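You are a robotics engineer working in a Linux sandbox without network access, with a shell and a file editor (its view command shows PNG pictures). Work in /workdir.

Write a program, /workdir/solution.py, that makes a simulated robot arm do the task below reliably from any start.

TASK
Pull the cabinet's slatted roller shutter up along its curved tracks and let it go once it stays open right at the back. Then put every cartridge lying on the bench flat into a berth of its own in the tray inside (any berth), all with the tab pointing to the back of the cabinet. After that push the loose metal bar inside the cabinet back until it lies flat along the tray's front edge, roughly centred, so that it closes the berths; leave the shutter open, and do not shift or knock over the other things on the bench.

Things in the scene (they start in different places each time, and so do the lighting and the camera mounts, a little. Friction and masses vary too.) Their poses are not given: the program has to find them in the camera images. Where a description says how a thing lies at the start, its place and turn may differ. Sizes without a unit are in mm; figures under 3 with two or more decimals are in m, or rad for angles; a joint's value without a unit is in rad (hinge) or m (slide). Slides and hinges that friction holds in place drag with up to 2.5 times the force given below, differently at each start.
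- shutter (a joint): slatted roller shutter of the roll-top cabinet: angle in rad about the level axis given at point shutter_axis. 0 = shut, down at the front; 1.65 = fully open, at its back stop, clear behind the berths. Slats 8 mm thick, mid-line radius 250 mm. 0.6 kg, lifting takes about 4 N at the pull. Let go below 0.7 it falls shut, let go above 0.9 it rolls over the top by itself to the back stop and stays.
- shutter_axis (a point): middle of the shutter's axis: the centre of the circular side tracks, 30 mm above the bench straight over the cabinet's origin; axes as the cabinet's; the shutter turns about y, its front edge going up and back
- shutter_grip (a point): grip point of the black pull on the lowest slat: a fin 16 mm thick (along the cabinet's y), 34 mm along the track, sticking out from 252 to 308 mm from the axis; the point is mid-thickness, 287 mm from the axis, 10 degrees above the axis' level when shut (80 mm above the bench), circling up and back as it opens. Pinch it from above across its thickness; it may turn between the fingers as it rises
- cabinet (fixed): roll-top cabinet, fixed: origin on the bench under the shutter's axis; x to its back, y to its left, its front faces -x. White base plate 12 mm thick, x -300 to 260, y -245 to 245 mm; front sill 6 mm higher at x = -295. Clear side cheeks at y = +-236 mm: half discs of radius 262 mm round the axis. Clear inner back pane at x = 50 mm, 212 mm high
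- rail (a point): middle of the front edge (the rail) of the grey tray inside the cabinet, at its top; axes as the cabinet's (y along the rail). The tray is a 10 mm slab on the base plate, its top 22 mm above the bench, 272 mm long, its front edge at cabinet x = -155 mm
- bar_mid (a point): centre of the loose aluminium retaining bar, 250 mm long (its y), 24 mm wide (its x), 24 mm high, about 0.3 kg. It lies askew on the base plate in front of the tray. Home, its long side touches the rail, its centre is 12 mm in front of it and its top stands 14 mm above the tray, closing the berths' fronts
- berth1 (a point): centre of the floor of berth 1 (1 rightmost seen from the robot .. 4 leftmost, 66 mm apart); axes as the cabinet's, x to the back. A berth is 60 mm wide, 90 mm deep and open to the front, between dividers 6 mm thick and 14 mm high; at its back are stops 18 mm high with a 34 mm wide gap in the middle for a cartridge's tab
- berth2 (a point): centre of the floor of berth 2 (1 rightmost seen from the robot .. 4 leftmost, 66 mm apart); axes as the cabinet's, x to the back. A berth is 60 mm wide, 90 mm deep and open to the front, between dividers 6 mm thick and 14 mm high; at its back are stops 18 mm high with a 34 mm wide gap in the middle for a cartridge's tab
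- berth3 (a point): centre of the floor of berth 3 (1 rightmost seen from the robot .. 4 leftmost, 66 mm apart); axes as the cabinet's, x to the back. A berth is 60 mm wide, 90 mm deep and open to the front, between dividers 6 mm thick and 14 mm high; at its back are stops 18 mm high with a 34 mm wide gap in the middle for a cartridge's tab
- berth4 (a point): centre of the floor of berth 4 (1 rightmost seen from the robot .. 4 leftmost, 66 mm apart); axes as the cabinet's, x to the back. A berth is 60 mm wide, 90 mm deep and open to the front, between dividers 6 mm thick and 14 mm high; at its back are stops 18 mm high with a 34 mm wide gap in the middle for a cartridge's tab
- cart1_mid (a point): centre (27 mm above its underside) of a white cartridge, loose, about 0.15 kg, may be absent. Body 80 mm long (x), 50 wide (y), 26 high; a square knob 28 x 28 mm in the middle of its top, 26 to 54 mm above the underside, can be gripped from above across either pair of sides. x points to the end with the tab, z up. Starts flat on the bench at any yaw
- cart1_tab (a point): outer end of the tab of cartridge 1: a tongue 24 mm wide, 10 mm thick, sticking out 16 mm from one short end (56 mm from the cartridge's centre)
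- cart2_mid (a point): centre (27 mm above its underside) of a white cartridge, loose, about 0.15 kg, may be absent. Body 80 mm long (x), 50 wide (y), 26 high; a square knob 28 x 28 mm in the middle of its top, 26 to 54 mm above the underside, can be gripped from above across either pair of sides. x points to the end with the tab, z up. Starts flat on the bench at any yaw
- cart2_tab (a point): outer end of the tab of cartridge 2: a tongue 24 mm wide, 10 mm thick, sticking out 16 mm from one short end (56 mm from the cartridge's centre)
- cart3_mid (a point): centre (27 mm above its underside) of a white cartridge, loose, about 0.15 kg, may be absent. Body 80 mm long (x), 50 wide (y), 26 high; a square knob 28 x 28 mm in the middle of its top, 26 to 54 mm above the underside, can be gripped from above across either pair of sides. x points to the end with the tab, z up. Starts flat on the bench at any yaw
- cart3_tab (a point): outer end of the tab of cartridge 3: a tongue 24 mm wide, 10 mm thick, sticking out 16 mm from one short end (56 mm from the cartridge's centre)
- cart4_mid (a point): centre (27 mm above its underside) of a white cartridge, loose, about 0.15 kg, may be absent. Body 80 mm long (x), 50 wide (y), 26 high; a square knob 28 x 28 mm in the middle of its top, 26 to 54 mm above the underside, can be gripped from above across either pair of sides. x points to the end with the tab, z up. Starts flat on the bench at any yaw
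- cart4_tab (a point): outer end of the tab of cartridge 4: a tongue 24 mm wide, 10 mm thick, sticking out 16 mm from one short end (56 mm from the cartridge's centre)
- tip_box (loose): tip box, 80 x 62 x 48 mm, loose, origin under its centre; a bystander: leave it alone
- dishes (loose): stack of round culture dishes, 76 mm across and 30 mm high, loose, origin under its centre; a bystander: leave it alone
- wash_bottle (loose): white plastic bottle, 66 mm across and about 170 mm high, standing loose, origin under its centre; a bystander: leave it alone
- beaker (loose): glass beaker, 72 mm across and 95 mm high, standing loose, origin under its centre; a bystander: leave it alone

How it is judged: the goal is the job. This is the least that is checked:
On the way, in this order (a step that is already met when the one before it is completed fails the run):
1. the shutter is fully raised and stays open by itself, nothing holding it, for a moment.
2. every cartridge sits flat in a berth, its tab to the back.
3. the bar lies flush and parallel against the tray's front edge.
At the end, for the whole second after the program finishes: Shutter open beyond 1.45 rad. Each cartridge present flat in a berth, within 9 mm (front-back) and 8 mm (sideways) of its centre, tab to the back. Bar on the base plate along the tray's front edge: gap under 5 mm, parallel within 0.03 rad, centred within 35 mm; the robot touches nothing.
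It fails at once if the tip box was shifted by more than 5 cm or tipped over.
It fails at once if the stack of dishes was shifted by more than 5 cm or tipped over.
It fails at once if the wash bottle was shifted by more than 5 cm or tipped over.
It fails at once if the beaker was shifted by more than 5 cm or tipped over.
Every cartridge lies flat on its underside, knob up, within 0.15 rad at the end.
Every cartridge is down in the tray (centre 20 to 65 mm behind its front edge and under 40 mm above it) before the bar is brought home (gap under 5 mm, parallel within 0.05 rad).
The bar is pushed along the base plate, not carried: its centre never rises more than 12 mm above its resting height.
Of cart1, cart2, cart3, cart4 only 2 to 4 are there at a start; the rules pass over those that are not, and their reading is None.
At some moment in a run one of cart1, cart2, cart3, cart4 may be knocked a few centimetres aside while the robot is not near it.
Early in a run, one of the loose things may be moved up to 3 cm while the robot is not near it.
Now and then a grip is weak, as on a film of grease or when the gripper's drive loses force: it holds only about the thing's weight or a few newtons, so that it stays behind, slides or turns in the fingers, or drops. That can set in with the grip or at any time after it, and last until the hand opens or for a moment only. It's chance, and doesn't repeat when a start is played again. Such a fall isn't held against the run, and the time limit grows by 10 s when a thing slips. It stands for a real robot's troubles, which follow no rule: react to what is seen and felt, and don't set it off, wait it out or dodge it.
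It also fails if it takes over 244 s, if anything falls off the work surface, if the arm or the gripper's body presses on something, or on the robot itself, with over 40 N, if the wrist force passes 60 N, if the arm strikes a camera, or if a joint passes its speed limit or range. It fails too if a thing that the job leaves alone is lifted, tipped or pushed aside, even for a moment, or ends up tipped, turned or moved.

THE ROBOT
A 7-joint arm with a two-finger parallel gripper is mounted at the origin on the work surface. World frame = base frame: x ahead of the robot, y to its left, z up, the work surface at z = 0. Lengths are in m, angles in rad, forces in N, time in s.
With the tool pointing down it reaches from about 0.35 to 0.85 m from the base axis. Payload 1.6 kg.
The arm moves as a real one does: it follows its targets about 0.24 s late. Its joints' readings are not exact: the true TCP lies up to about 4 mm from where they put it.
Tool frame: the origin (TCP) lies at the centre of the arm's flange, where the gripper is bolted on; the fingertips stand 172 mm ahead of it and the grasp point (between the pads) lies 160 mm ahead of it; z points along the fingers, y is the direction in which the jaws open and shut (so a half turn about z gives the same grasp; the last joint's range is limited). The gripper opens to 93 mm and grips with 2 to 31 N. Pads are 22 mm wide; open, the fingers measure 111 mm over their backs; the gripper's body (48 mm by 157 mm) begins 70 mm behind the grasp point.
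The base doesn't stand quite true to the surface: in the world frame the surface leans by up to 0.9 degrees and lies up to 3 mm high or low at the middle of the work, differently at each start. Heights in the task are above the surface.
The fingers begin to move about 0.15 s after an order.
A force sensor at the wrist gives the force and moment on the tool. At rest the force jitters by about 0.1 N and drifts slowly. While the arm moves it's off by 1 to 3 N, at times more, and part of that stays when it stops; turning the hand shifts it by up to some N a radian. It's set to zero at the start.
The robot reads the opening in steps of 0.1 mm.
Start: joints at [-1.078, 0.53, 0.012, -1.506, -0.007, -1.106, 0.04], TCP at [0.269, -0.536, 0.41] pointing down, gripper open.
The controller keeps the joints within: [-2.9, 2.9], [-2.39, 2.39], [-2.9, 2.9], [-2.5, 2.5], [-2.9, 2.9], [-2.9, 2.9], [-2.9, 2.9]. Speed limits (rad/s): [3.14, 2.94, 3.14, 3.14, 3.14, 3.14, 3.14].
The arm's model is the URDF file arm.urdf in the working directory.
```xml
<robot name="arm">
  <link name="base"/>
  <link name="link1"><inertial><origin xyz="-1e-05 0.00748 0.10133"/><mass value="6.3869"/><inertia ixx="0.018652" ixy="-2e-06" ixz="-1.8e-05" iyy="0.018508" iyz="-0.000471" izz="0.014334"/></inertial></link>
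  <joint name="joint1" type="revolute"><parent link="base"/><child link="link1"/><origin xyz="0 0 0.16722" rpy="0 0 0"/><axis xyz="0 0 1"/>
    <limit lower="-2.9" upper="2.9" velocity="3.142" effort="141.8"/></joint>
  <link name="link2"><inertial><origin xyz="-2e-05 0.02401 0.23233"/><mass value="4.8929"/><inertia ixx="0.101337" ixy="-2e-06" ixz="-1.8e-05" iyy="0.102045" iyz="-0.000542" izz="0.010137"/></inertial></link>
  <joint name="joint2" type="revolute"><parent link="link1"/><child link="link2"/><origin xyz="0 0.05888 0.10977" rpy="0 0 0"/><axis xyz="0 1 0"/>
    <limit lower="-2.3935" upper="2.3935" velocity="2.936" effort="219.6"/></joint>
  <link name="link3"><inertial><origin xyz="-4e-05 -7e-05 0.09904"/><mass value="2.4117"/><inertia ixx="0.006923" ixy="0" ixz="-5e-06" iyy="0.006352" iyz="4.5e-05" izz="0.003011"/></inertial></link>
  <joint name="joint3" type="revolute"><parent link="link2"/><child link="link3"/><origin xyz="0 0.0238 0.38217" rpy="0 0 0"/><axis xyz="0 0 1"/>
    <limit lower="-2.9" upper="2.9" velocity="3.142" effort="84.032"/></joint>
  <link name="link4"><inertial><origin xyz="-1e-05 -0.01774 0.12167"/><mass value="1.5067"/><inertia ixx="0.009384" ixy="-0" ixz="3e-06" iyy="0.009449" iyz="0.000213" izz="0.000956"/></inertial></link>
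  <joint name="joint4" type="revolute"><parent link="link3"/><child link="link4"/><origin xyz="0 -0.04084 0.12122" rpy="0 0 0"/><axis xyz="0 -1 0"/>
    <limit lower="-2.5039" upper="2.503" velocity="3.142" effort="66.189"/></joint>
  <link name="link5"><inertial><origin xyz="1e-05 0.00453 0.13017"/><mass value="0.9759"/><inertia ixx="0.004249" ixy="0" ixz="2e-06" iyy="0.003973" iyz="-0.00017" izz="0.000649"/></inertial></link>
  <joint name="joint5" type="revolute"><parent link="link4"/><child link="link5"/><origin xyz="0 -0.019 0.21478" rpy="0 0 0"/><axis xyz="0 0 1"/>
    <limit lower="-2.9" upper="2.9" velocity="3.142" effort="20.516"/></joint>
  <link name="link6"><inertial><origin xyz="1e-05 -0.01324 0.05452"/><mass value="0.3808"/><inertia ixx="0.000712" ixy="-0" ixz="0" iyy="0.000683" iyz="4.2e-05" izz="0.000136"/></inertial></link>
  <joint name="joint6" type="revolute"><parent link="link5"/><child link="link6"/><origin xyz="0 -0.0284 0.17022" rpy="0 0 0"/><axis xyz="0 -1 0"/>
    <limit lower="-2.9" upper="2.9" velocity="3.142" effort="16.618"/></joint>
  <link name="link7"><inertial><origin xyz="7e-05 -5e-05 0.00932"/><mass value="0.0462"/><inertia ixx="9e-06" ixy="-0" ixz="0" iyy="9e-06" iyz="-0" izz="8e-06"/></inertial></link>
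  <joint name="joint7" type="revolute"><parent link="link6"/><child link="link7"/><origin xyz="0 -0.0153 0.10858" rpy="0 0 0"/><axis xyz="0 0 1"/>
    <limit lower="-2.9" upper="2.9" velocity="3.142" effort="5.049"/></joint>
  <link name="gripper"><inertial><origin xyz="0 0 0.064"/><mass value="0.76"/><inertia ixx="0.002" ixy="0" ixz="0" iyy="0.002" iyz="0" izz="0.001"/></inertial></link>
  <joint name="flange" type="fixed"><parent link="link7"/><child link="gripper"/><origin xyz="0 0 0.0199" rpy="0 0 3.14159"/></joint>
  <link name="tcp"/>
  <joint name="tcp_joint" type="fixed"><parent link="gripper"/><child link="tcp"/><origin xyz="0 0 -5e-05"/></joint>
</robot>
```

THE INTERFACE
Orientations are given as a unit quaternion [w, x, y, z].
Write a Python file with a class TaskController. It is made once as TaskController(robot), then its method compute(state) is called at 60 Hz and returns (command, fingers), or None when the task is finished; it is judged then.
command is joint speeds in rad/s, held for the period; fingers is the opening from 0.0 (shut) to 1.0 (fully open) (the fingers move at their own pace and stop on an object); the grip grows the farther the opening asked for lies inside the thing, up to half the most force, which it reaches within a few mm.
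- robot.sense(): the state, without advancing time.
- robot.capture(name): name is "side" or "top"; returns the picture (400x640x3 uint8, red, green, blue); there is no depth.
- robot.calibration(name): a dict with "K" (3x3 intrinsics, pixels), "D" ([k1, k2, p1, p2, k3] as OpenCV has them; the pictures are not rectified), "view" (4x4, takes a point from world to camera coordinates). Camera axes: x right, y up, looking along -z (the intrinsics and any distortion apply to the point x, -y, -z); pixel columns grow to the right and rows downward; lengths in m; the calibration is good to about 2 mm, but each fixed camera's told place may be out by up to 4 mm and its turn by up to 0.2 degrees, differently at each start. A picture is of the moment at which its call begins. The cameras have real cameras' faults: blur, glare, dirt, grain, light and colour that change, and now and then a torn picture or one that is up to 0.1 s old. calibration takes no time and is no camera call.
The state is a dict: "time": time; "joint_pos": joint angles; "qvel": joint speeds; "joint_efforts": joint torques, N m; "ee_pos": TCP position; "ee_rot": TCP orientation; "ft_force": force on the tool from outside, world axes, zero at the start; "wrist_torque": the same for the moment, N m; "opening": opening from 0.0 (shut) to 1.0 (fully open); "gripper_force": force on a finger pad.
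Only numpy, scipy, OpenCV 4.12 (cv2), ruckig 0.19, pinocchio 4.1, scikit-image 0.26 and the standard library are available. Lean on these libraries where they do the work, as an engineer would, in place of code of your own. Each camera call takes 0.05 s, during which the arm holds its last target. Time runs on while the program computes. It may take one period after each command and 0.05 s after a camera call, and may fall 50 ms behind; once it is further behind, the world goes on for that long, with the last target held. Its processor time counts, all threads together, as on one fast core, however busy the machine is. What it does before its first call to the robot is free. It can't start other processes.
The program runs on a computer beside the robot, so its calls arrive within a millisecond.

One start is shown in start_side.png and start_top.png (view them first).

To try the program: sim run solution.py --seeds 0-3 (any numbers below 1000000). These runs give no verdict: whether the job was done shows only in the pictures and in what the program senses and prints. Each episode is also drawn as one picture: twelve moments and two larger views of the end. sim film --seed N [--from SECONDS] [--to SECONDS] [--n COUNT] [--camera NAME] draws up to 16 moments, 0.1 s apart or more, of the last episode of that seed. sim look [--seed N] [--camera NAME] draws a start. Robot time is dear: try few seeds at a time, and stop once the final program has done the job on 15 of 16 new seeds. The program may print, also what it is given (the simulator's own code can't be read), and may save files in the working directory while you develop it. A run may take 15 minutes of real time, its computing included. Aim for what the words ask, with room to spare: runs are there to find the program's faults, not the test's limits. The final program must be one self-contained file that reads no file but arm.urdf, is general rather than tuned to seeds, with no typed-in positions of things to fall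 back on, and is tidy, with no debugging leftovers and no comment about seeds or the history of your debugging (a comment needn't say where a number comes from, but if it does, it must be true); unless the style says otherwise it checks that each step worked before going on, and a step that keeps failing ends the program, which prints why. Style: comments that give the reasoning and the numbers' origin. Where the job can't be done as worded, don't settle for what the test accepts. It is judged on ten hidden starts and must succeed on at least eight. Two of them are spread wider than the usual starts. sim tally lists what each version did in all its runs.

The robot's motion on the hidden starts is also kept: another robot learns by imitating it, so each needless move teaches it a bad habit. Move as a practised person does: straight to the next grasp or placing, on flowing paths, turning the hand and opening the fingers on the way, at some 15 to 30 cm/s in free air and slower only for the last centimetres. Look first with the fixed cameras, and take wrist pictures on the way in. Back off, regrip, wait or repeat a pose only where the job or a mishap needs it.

```bash
cd /workdir; ls -la; sim --help; nproc; cat arm.urdf | head -5
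```

View /workdir/start_side.png

View /workdir/start_top.png

```text
total 804
drwxr-xr-x  3 agent agent   4096 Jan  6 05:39 .
drwxr-xr-x 23 root  root    4096 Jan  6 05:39 ..
-rw-r--r--  1 agent agent   3466 Jan  1  1970 arm.urdf
drwxr-xr-x  2 agent agent   4096 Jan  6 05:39 pics
-rw-r--r--  1 agent agent 390586 Jan  1  1970 start_side.png
-rw-r--r--  1 agent agent 409891 Jan  1  1970 start_top.png
usage: sim [-h] {run,look,film,tally} ...

positional arguments:
  {run,look,film,tally}

options:
  -h, --help            show this help message and exit
4
<robot name="arm">
  <link name="base"/>
  <link name="link1"><inertial><origin xyz="-1e-05 0.00748 0.10133"/><mass value="6.3869"/><inertia ixx="0.018652" ixy="-2e-06" ixz="-1.8e-05" iyy="0.018508" iyz="-0.000471" izz="0.014334"/></inertial></link>
  <joint name="joint1" type="revolute"><parent link="base"/><child link="link1"/><origin xyz="0 0 0.16722" rpy="0 0 0"/><axis xyz="0 0 1"/>
    <limit lower="-2.9" upper="2.9" velocity="3.142" effort="141.8"/></joint>
```

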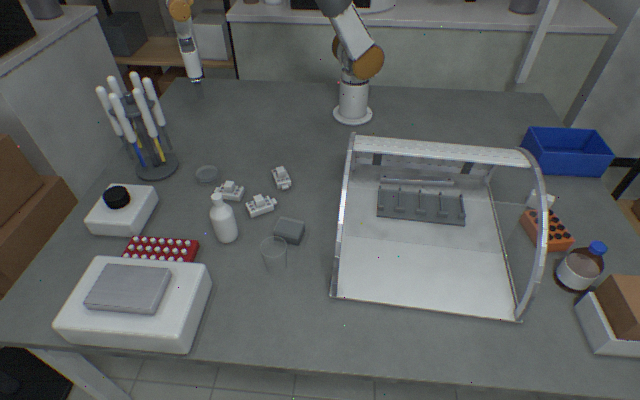

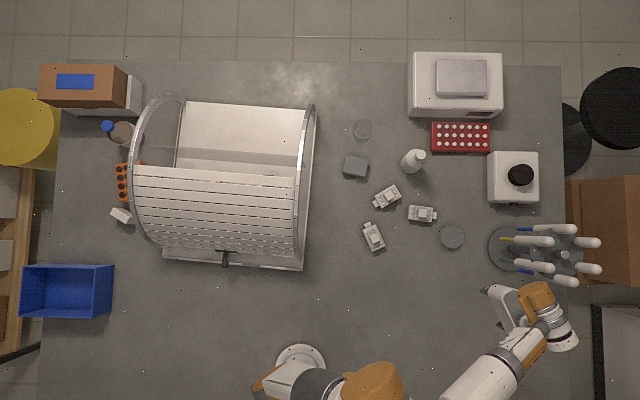

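```bash
cd /workdir; for c in run look film tally; do sim $c --help; done; ls pics; python3 -c "import cv2,scipy,pinocchio,ruckig,numpy;print(scipy.__version__,numpy.__version__)"; python3 -c "import matplotlib"; python3 --version
```

```text
usage: sim run [-h] [--seeds SEEDS] [--film] program

positional arguments:
  program

options:
  -h, --help     show this help message and exit
  --seeds SEEDS
  --film
usage: sim look [-h] [--seed SEED] [--camera CAMERA]

options:
  -h, --help       show this help message and exit
  --seed SEED
  --camera CAMERA
usage: sim film [-h] [--seed SEED] [--from START] [--to STOP] [--n N]
                [--camera CAMERA]

options:
  -h, --help       show this help message and exit
  --seed SEED
  --from START
  --to STOP
  --n N
  --camera CAMERA
usage: sim tally [-h] [program]

positional arguments:
  program

options:
  -h, --help  show this help message and exit
1.16.1 2.3.5
Python 3.13.15
Traceback (most recent call last):
  File "<string>", line 1, in <module>
    import matplotlib
ModuleNotFoundError: No module named 'matplotlib'
```

```bash
cd /workdir; mkdir -p data; cat > grab.py <<'E'
import numpy as np, pickle, time, os
class TaskController:
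    def __init__(s, robot):
        s.r=robot
    def compute(s, st):
        d={'state':st}
        for n in ('top','side'):
            d[n+'_cal']=s.r.calibration(n); d[n]=[]
        for i in range(4):
            for n in ('top','side'): d[n].append(s.r.capture(n))
        fn='data/g_%d.pkl'%(time.time_ns())
        pickle.dump(d,open(fn,'wb'))
        print(fn, os.getcwd()); print(st); print(d['top_cal'],d['side_cal'])
        return None
E
time sim run grab.py --seeds 0-1; ls data pics
```

```text
seed 0: ran (1.7 s)
  peaks (forces smoothed over 0.04 s; joint_speed as a share of its limit): {'wrist_N': 0.01, 'joint_speed': 0.0}
  printed:
    data/g_1799214931023199845.pkl /workdir
    {'time': 0.0, 'joint_pos': array([-1.07779931,  0.52991465,  0.01188013, -1.5061687 , -0.00658082,
           -1.10613898,  0.04040835]), 'qvel': array([-0.00284036, -0.00135545, -0.00255055,  0.00024656,  0.00101165,
            0.00406504,  0.00070768]), 'joint_efforts': array([-1.57267053e-01, -3.12977337e+01, -1.29147125e+00,  8.63820018e+00,
           -4.18641696e-01,  1.71268375e-02,  3.80606177e-03]), 'ee_pos': array([ 0.26943935, -0.53590552,  0.40981763]), 'ee_rot': array([-1.98334583e-04,  8.51213987e-01, -5.24818690e-01, -2.26838770e-04]), 'ft_force': array([0., 0., 0.]), 'wrist_torque': array([-0.00143347, -0.00092722, -0.00215617]), 'gripper_force': 0.0, 'opening': 1.0003432739755418}
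    {'K': array([[359.5       ,   0.        , 327.53888889],
           [  0.        , 359.11111111, 200.        ],
           [  0.        ,   0.        ,   1.        ]]), 'D': array([-5.457e-02,  6.415e-02,  2.800e-04, -1.000e-05, -2.073e-02]), 'view': array([[-0.00592115, -0.99996358, -0.00614577, -0.10099459],
           [ 0.99441807, -0.00653555,  0.10530905, -0.58279968],
           [-0.10534538, -0.00548791,  0.99442055, -1.15784305],
           [ 0.        ,  0.        ,  0.        ,  1.        ]])} {'K': array([[366.35,   0.  , 321.98],
           [  0.  , 366.46, 193.03],
           [  0.  ,   0.  ,   1.  ]]), 'D': array([-0.0326 ,  0.03686, -0.00016, -0.00024, -0.01284]), 'view': array([[-0.13922038,  0.99003481,  0.02118411,  0.18244837],
           [-0.69504158, -0.112931  ,  0.71004492,  0.33372801],
           [ 0.70536153,  0.08412889,  0.70383765, -1.58939364],
           [ 0.        ,  0.        ,  0.        ,  1.        ]])}
seed 1: ran (1.7 s)
  peaks (forces smoothed over 0.04 s; joint_speed as a share of its limit): {'wrist_N': 0.02, 'joint_speed': 0.0}
  printed:
    data/g_1799214931246637135.pkl /workdir
    {'time': 0.0, 'joint_pos': array([-1.07780882,  0.52991973,  0.01186363, -1.50565554, -0.00659029,
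           -1.10612371,  0.04039761]), 'qvel': array([-0.00269745, -0.00020881,  0.00278471,  0.00333695,  0.00169437,
            0.00126467,  0.00114546]), 'joint_efforts': array([ 2.99251256e-01, -3.13646196e+01, -1.13484925e+00,  9.57183897e+00,
           -3.90046109e-01,  1.47619591e-02,  3.77590196e-03]), 'ee_pos': array([ 0.26950097, -0.5360491 ,  0.40999241]), 'ee_rot': array([-6.21867853e-05,  8.51210924e-01, -5.24823740e-01, -3.25425429e-06]), 'ft_force': array([0., 0., 0.]), 'wrist_torque': array([ 0.00212773, -0.00486815,  0.00144029]), 'gripper_force': 0.0, 'opening': 1.0003432739755418}
    {'K': array([[359.5       ,   0.        , 327.53888889],
           [  0.        , 359.11111111, 200.        ],
           [  0.        ,   0.        ,   1.        ]]), 'D': array([-5.457e-02,  6.415e-02,  2.800e-04, -1.000e-05, -2.073e-02]), 'view': array([[-2.04783738e-02, -9.99790150e-01,  5.40159766e-04,
            -8.18282143e-02],
           [ 9.94629049e-01, -2.03178283e-02,  1.01490101e-01,
            -5.80719595e-01],
           [-1.01457828e-01,  2.61561082e-03,  9.94836402e-01,
            -1.18134641e+00],
           [ 0.00000000e+00,  0.00000000e+00,  0.00000000e+00,
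             1.00000000e+00]])} {'K': array([[366.35,   0.  , 321.98],
           [  0.  , 366.46, 193.03],
           [  0.  ,   0.  ,   1.  ]]), 'D': array([-0.0326 ,  0.03686, -0.00016, -0.00024, -0.01284]), 'view': array([[-0.10876644,  0.99390084, -0.01819297,  0.153391  ],
           [-0.6977086 , -0.06329116,  0.71358037,  0.34188419],
           [ 0.70807667,  0.09030699,  0.70033712, -1.60032314],
           [ 0.        ,  0.        ,  0.        ,  1.        ]])}
2 run
data:
g_1799214931023199845.pkl
g_1799214931246637135.pkl

pics:

real	0m9.190s
user	0m0.047s
sys	0m0.008s
```

```bash
cd /workdir; rm data/*; sed -i "s/print(fn, os.getcwd()).*/print(fn)/" grab.py; sim run grab.py --seeds 0-23 > g.log; python3 - <<'E'
import re,os
t=open('g.log').read()
for s,f in re.findall(r'seed (\d+):.*?(data/g_\d+.pkl)',t,re.S): os.rename(f,'data/s%s.pkl'%s)
import pickle,numpy as np,cv2
for n in ('top','side'):
  for k in range(2):
    im=[pickle.load(open('data/s%d.pkl'%i,'rb'))[n][0][:,:,::-1] for i in range(12*k,12*k+12)]
    cv2.imwrite('m_%s%d.png'%(n,k),np.vstack([np.hstack(im[i:i+3]) for i in range(0,12,3)]))
E
ls data pics
```

View /workdir/m_top0.png

View /workdir/m_side0.png

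View /workdir/m_top1.png

```text
data:
s0.pkl
s1.pkl
s10.pkl
s11.pkl
s12.pkl
s13.pkl
s14.pkl
s15.pkl
s16.pkl
s17.pkl
s18.pkl
s19.pkl
s2.pkl
s20.pkl
s21.pkl
s22.pkl
s23.pkl
s3.pkl
s4.pkl
s5.pkl
s6.pkl
s7.pkl
s8.pkl
s9.pkl

pics:
```

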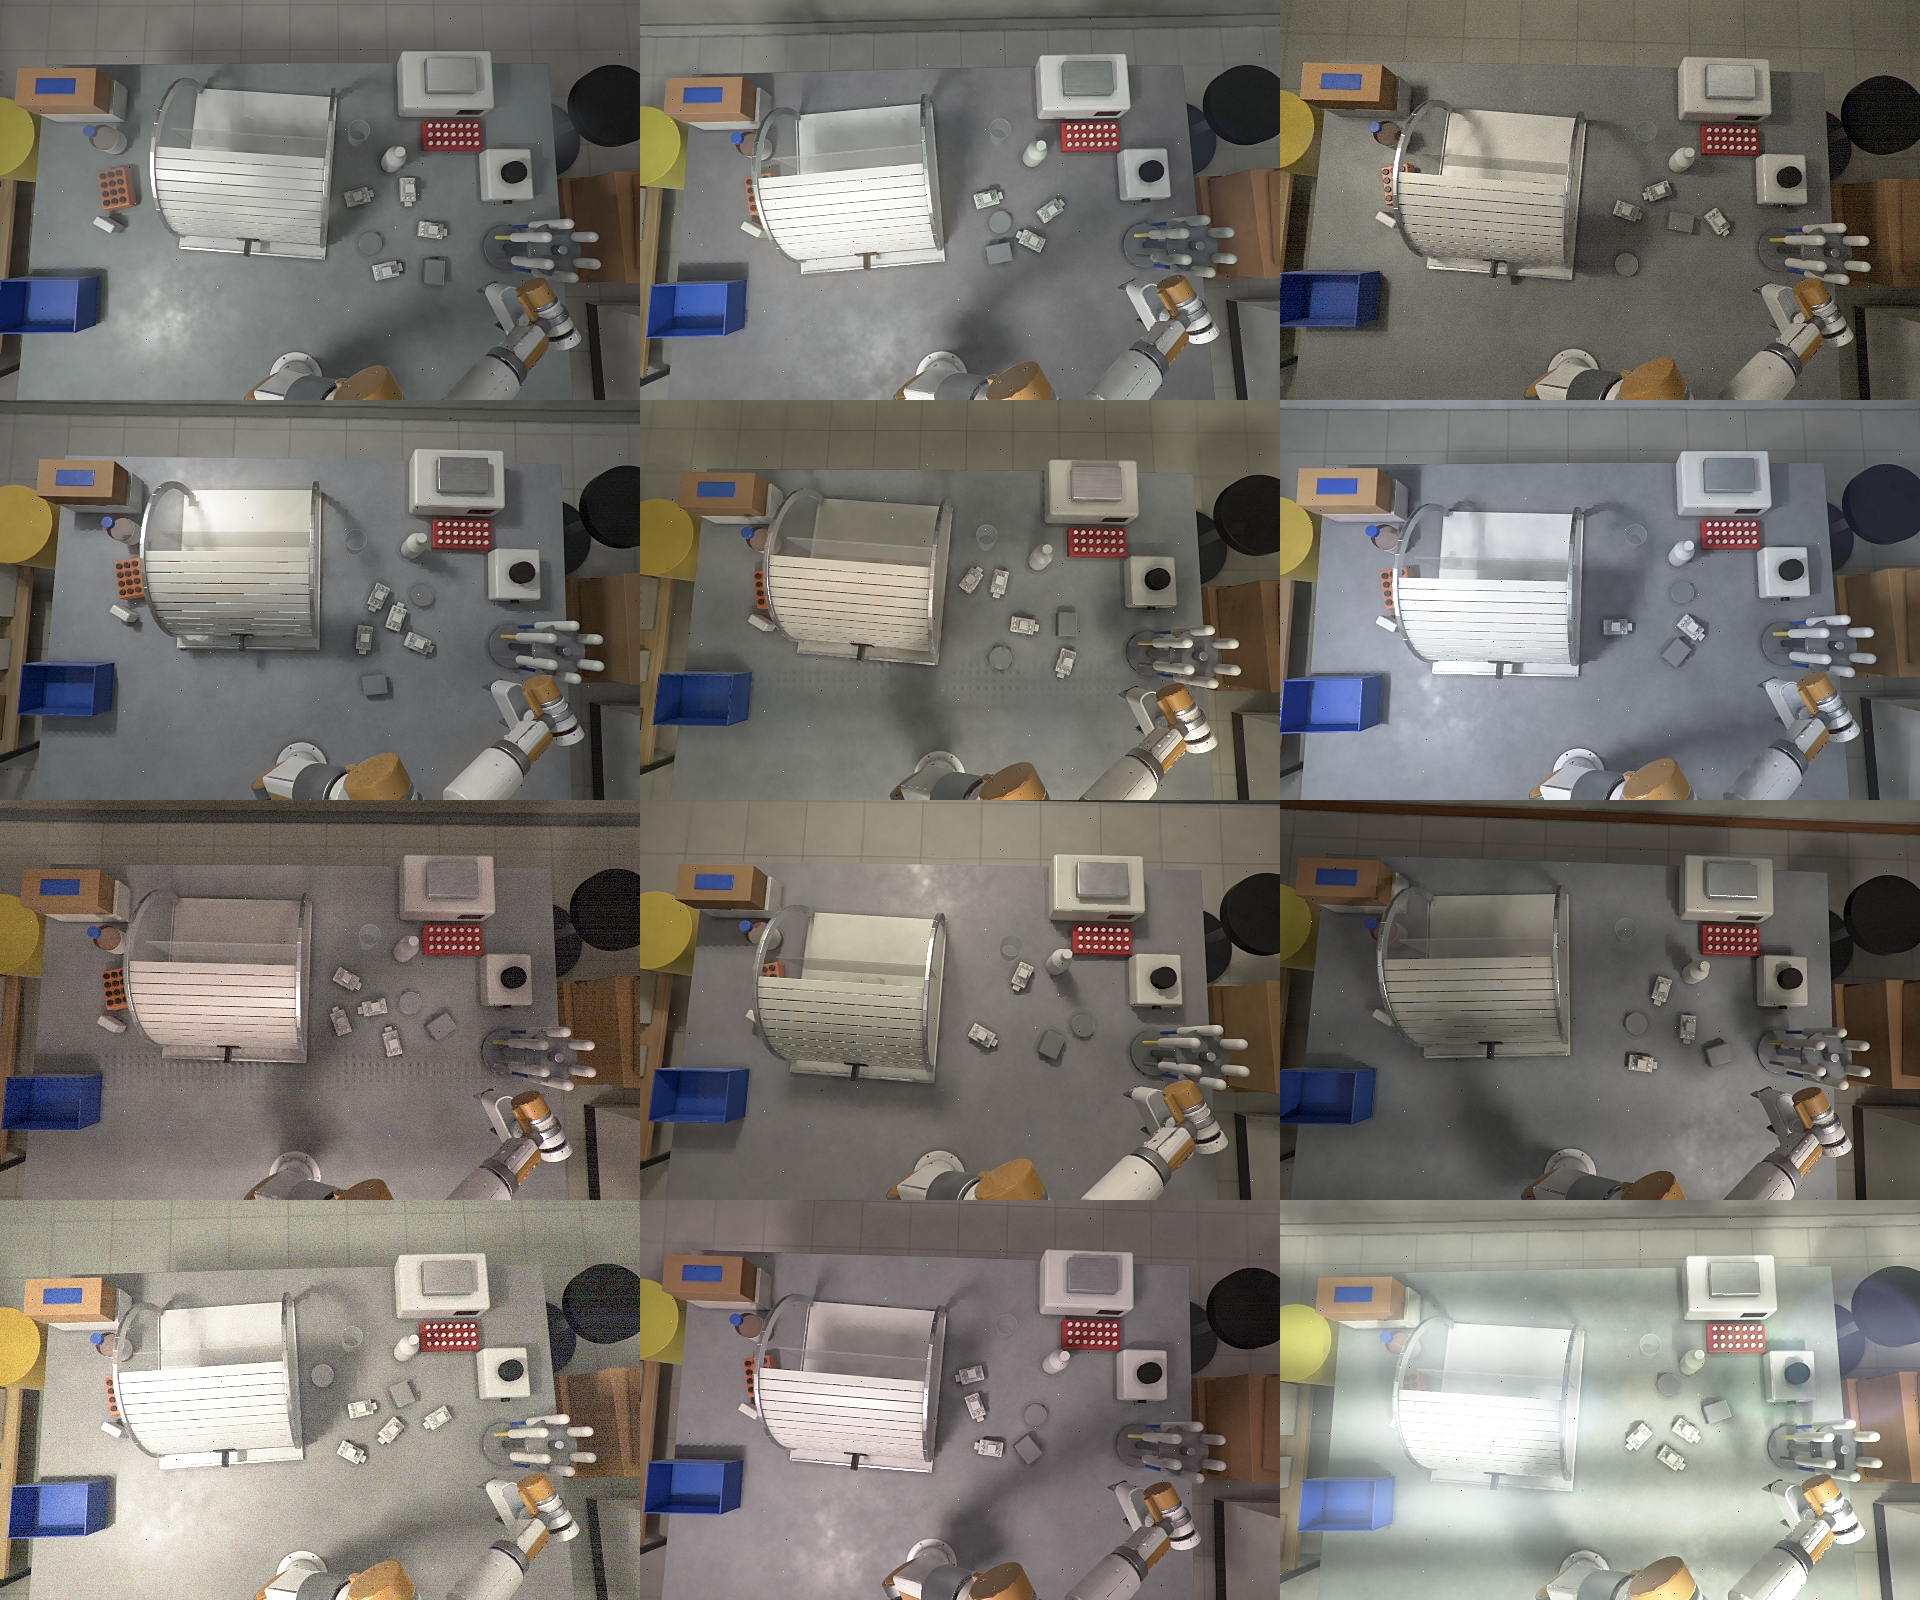

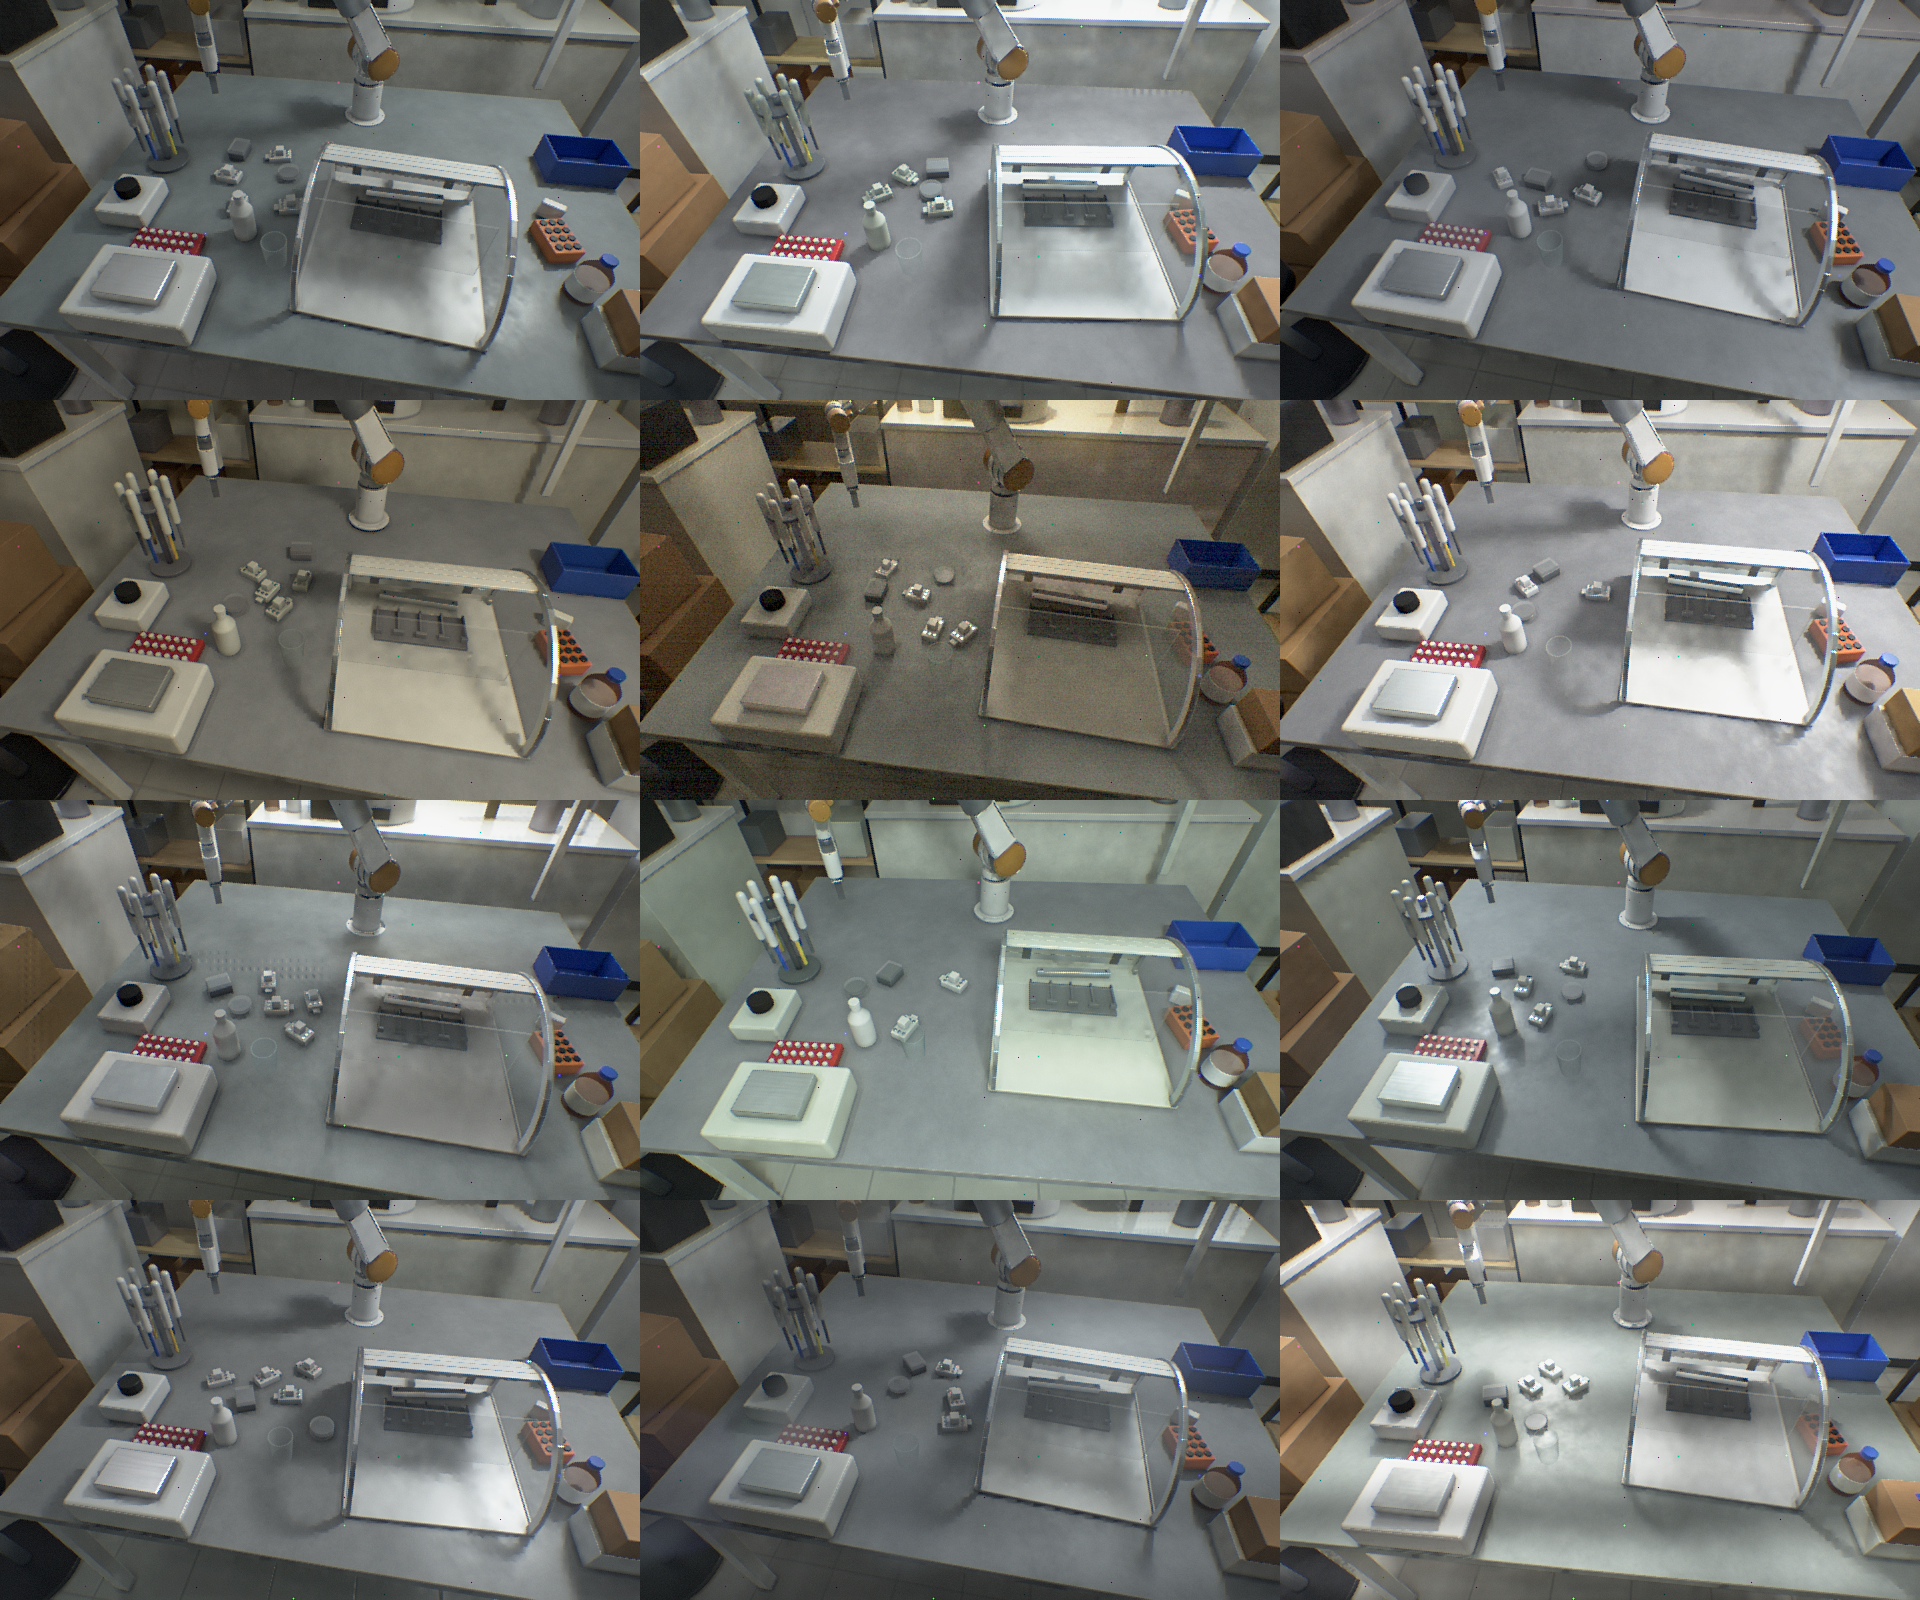

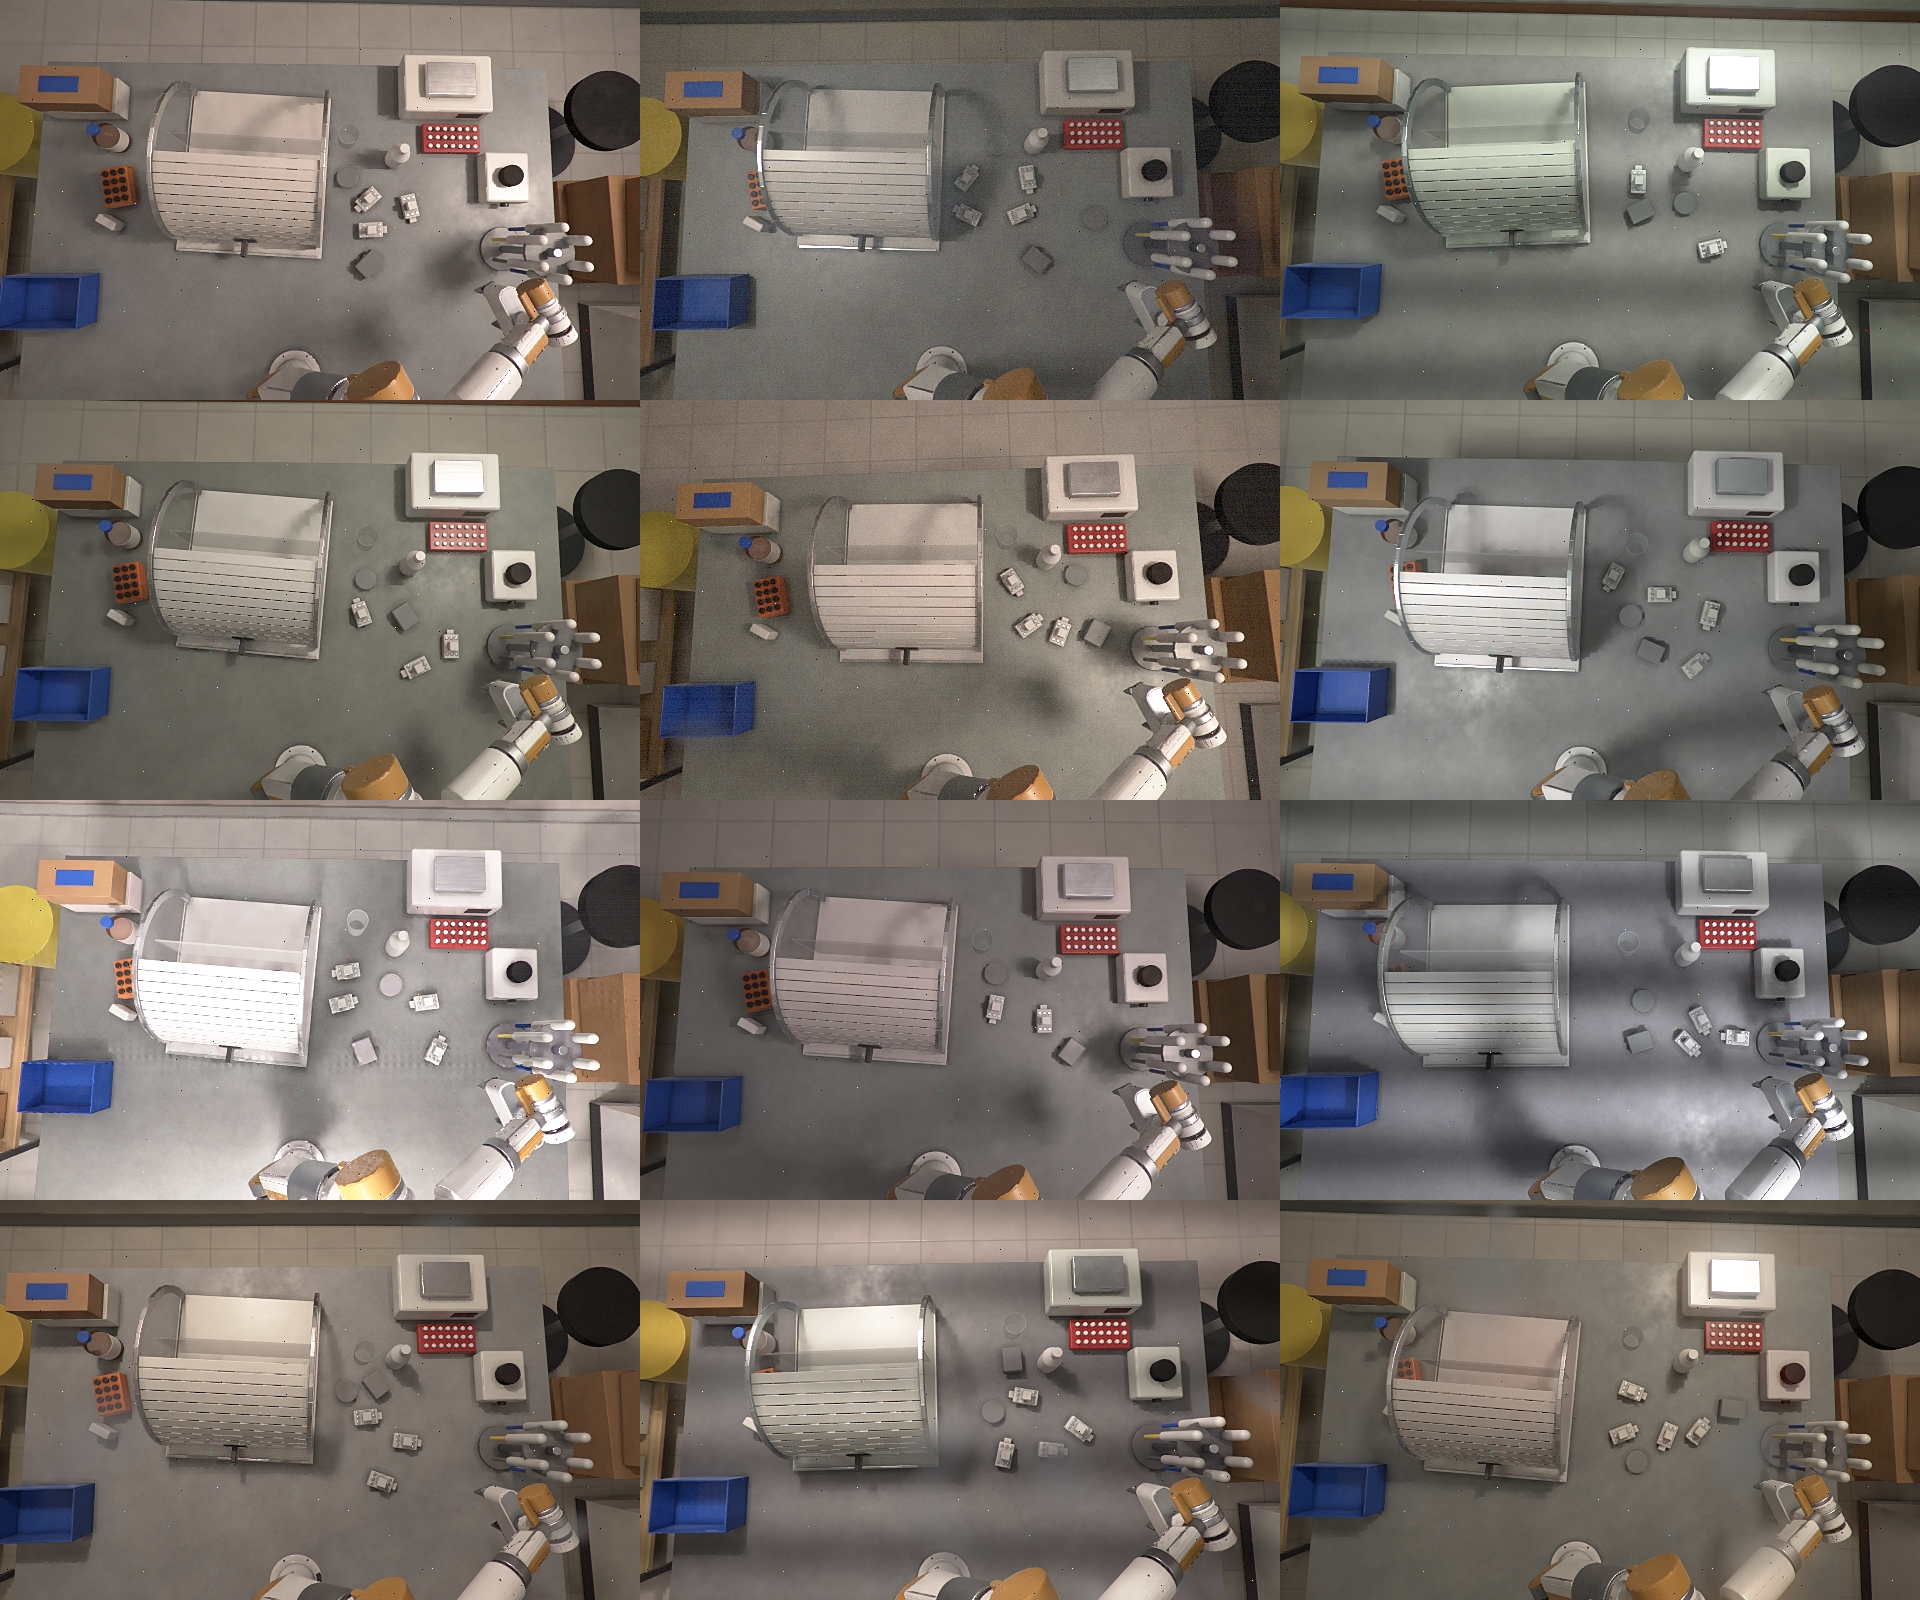

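```bash
cd /workdir; cat > util.py <<'E'
import pickle,numpy as np,cv2
def load(i): return pickle.load(open('data/s%d.pkl'%i,'rb'))
def proj(cal,P):
    P=np.asarray(P,float);V=cal['view'];c=P@V[:3,:3].T+V[:3,3]
    x=c[...,0]/-c[...,2];y=c[...,1]/c[...,2];k1,k2,p1,p2,k3=cal['D'];r=x*x+y*y;f=1+r*(k1+r*(k2+r*k3))
    K=cal['K']
    return np.stack([K[0,0]*(x*f+2*p1*x*y+p2*(r+2*x*x))+K[0,2],K[1,1]*(y*f+p1*(r+2*y*y)+2*p2*x*y)+K[1,2]],-1)
def ortho(img,cal,x0,x1,y0,y1,z,res):
    X,Y=np.meshgrid(np.arange(x1,x0,-res),np.arange(y1,y0,-res),indexing='ij')
    uv=proj(cal,np.stack([X,Y,X*0+z],-1)).astype(np.float32)
    return cv2.remap(img,uv[...,0],uv[...,1],cv2.INTER_CUBIC)
def save(n,im): cv2.imwrite(n,np.clip(im,0,255).astype(np.uint8)[:,:,::-1] if im.ndim==3 else np.clip(im,0,255).astype(np.uint8))
E
python3 - <<'E'
from util import *
d=load(3)
t=np.mean(d['top'],0);s=np.mean(d['side'],0)
save('a.png',cv2.resize(t[70:310,130:450],None,fx=5,fy=5,interpolation=cv2.INTER_CUBIC)*1.2)
save('b.png',cv2.resize(s[130:370,200:570],None,fx=5,fy=5,interpolation=cv2.INTER_CUBIC)*1.4)
for n in('top','side'): print(np.linalg.inv(d[n+'_cal']['view'])[:3,3])
for i in range(24):
    d=load(i);print(i,[np.round([np.std(d[n][k].astype(float)-d[n][k+1]) for k in range(3)],1) for n in('top','side')])
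E
```

View /workdir/a.png

View /workdir/b.png

```text
[ 0.44618771 -0.09555747  1.23252238]
[1.34472425 0.01624079 0.8841748 ]
0 [array([1.4, 1.4, 1.4]), array([2.7, 2.4, 2.4])]
1 [array([1.4, 1.4, 1.4]), array([3.4, 3.4, 3.4])]
2 [array([7.5, 7.4, 7.5]), array([2.3, 2.1, 2.1])]
3 [array([2.4, 2.4, 2.4]), array([2.7, 3.2, 3.2])]
4 [array([4.1, 4.1, 4.1]), array([8.9, 8.8, 9. ])]
5 [array([1.4, 1.4, 1.3]), array([3.4, 3.3, 3.3])]
6 [array([9.4, 9.4, 9.4]), array([6.5, 6.5, 7.1])]
7 [array([1.5, 1.6, 1.7]), array([3.2, 3.2, 3.3])]
8 [array([5.2, 5.2, 5.2]), array([2.3, 2.2, 2.5])]
9 [array([12.9, 12.9, 12.9]), array([3.8, 3.7, 2.3])]
10 [array([2.4, 2.4, 2.4]), array([7.1, 7. , 7.1])]
11 [array([20. , 20.2, 19.7]), array([21.3, 21.4, 21.5])]
12 [array([2.5, 2.5, 2.5]), array([9.1, 8.7, 8.8])]
13 [array([7.1, 7.1, 7.1]), array([2.2, 2.2, 2.2])]
14 [array([12.5, 12.5, 12.4]), array([3.1, 6. , 5.2])]
15 [array([2., 2., 2.]), array([2.8, 2.9, 4.2])]
16 [array([7.1, 7.1, 7. ]), array([3.3, 2.7, 2.7])]
17 [array([3.8, 3.8, 3.8]), array([7.3, 7.3, 7.3])]
18 [array([2.6, 2.6, 2.7]), array([3.6, 3.6, 3.1])]
19 [array([1.4, 1.4, 1.4]), array([2.1, 3.4, 2.3])]
20 [array([19.4, 19.7, 19.4]), array([2.1, 3.1, 3.1])]
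21 [array([1.8, 1.8, 1.8]), array([7.8, 7.8, 7.8])]
22 [array([14.1, 14.6, 14.3]), array([3. , 3. , 3.7])]
23 [array([1.5, 1.5, 1.4]), array([3.1, 3.3, 3.1])]
```

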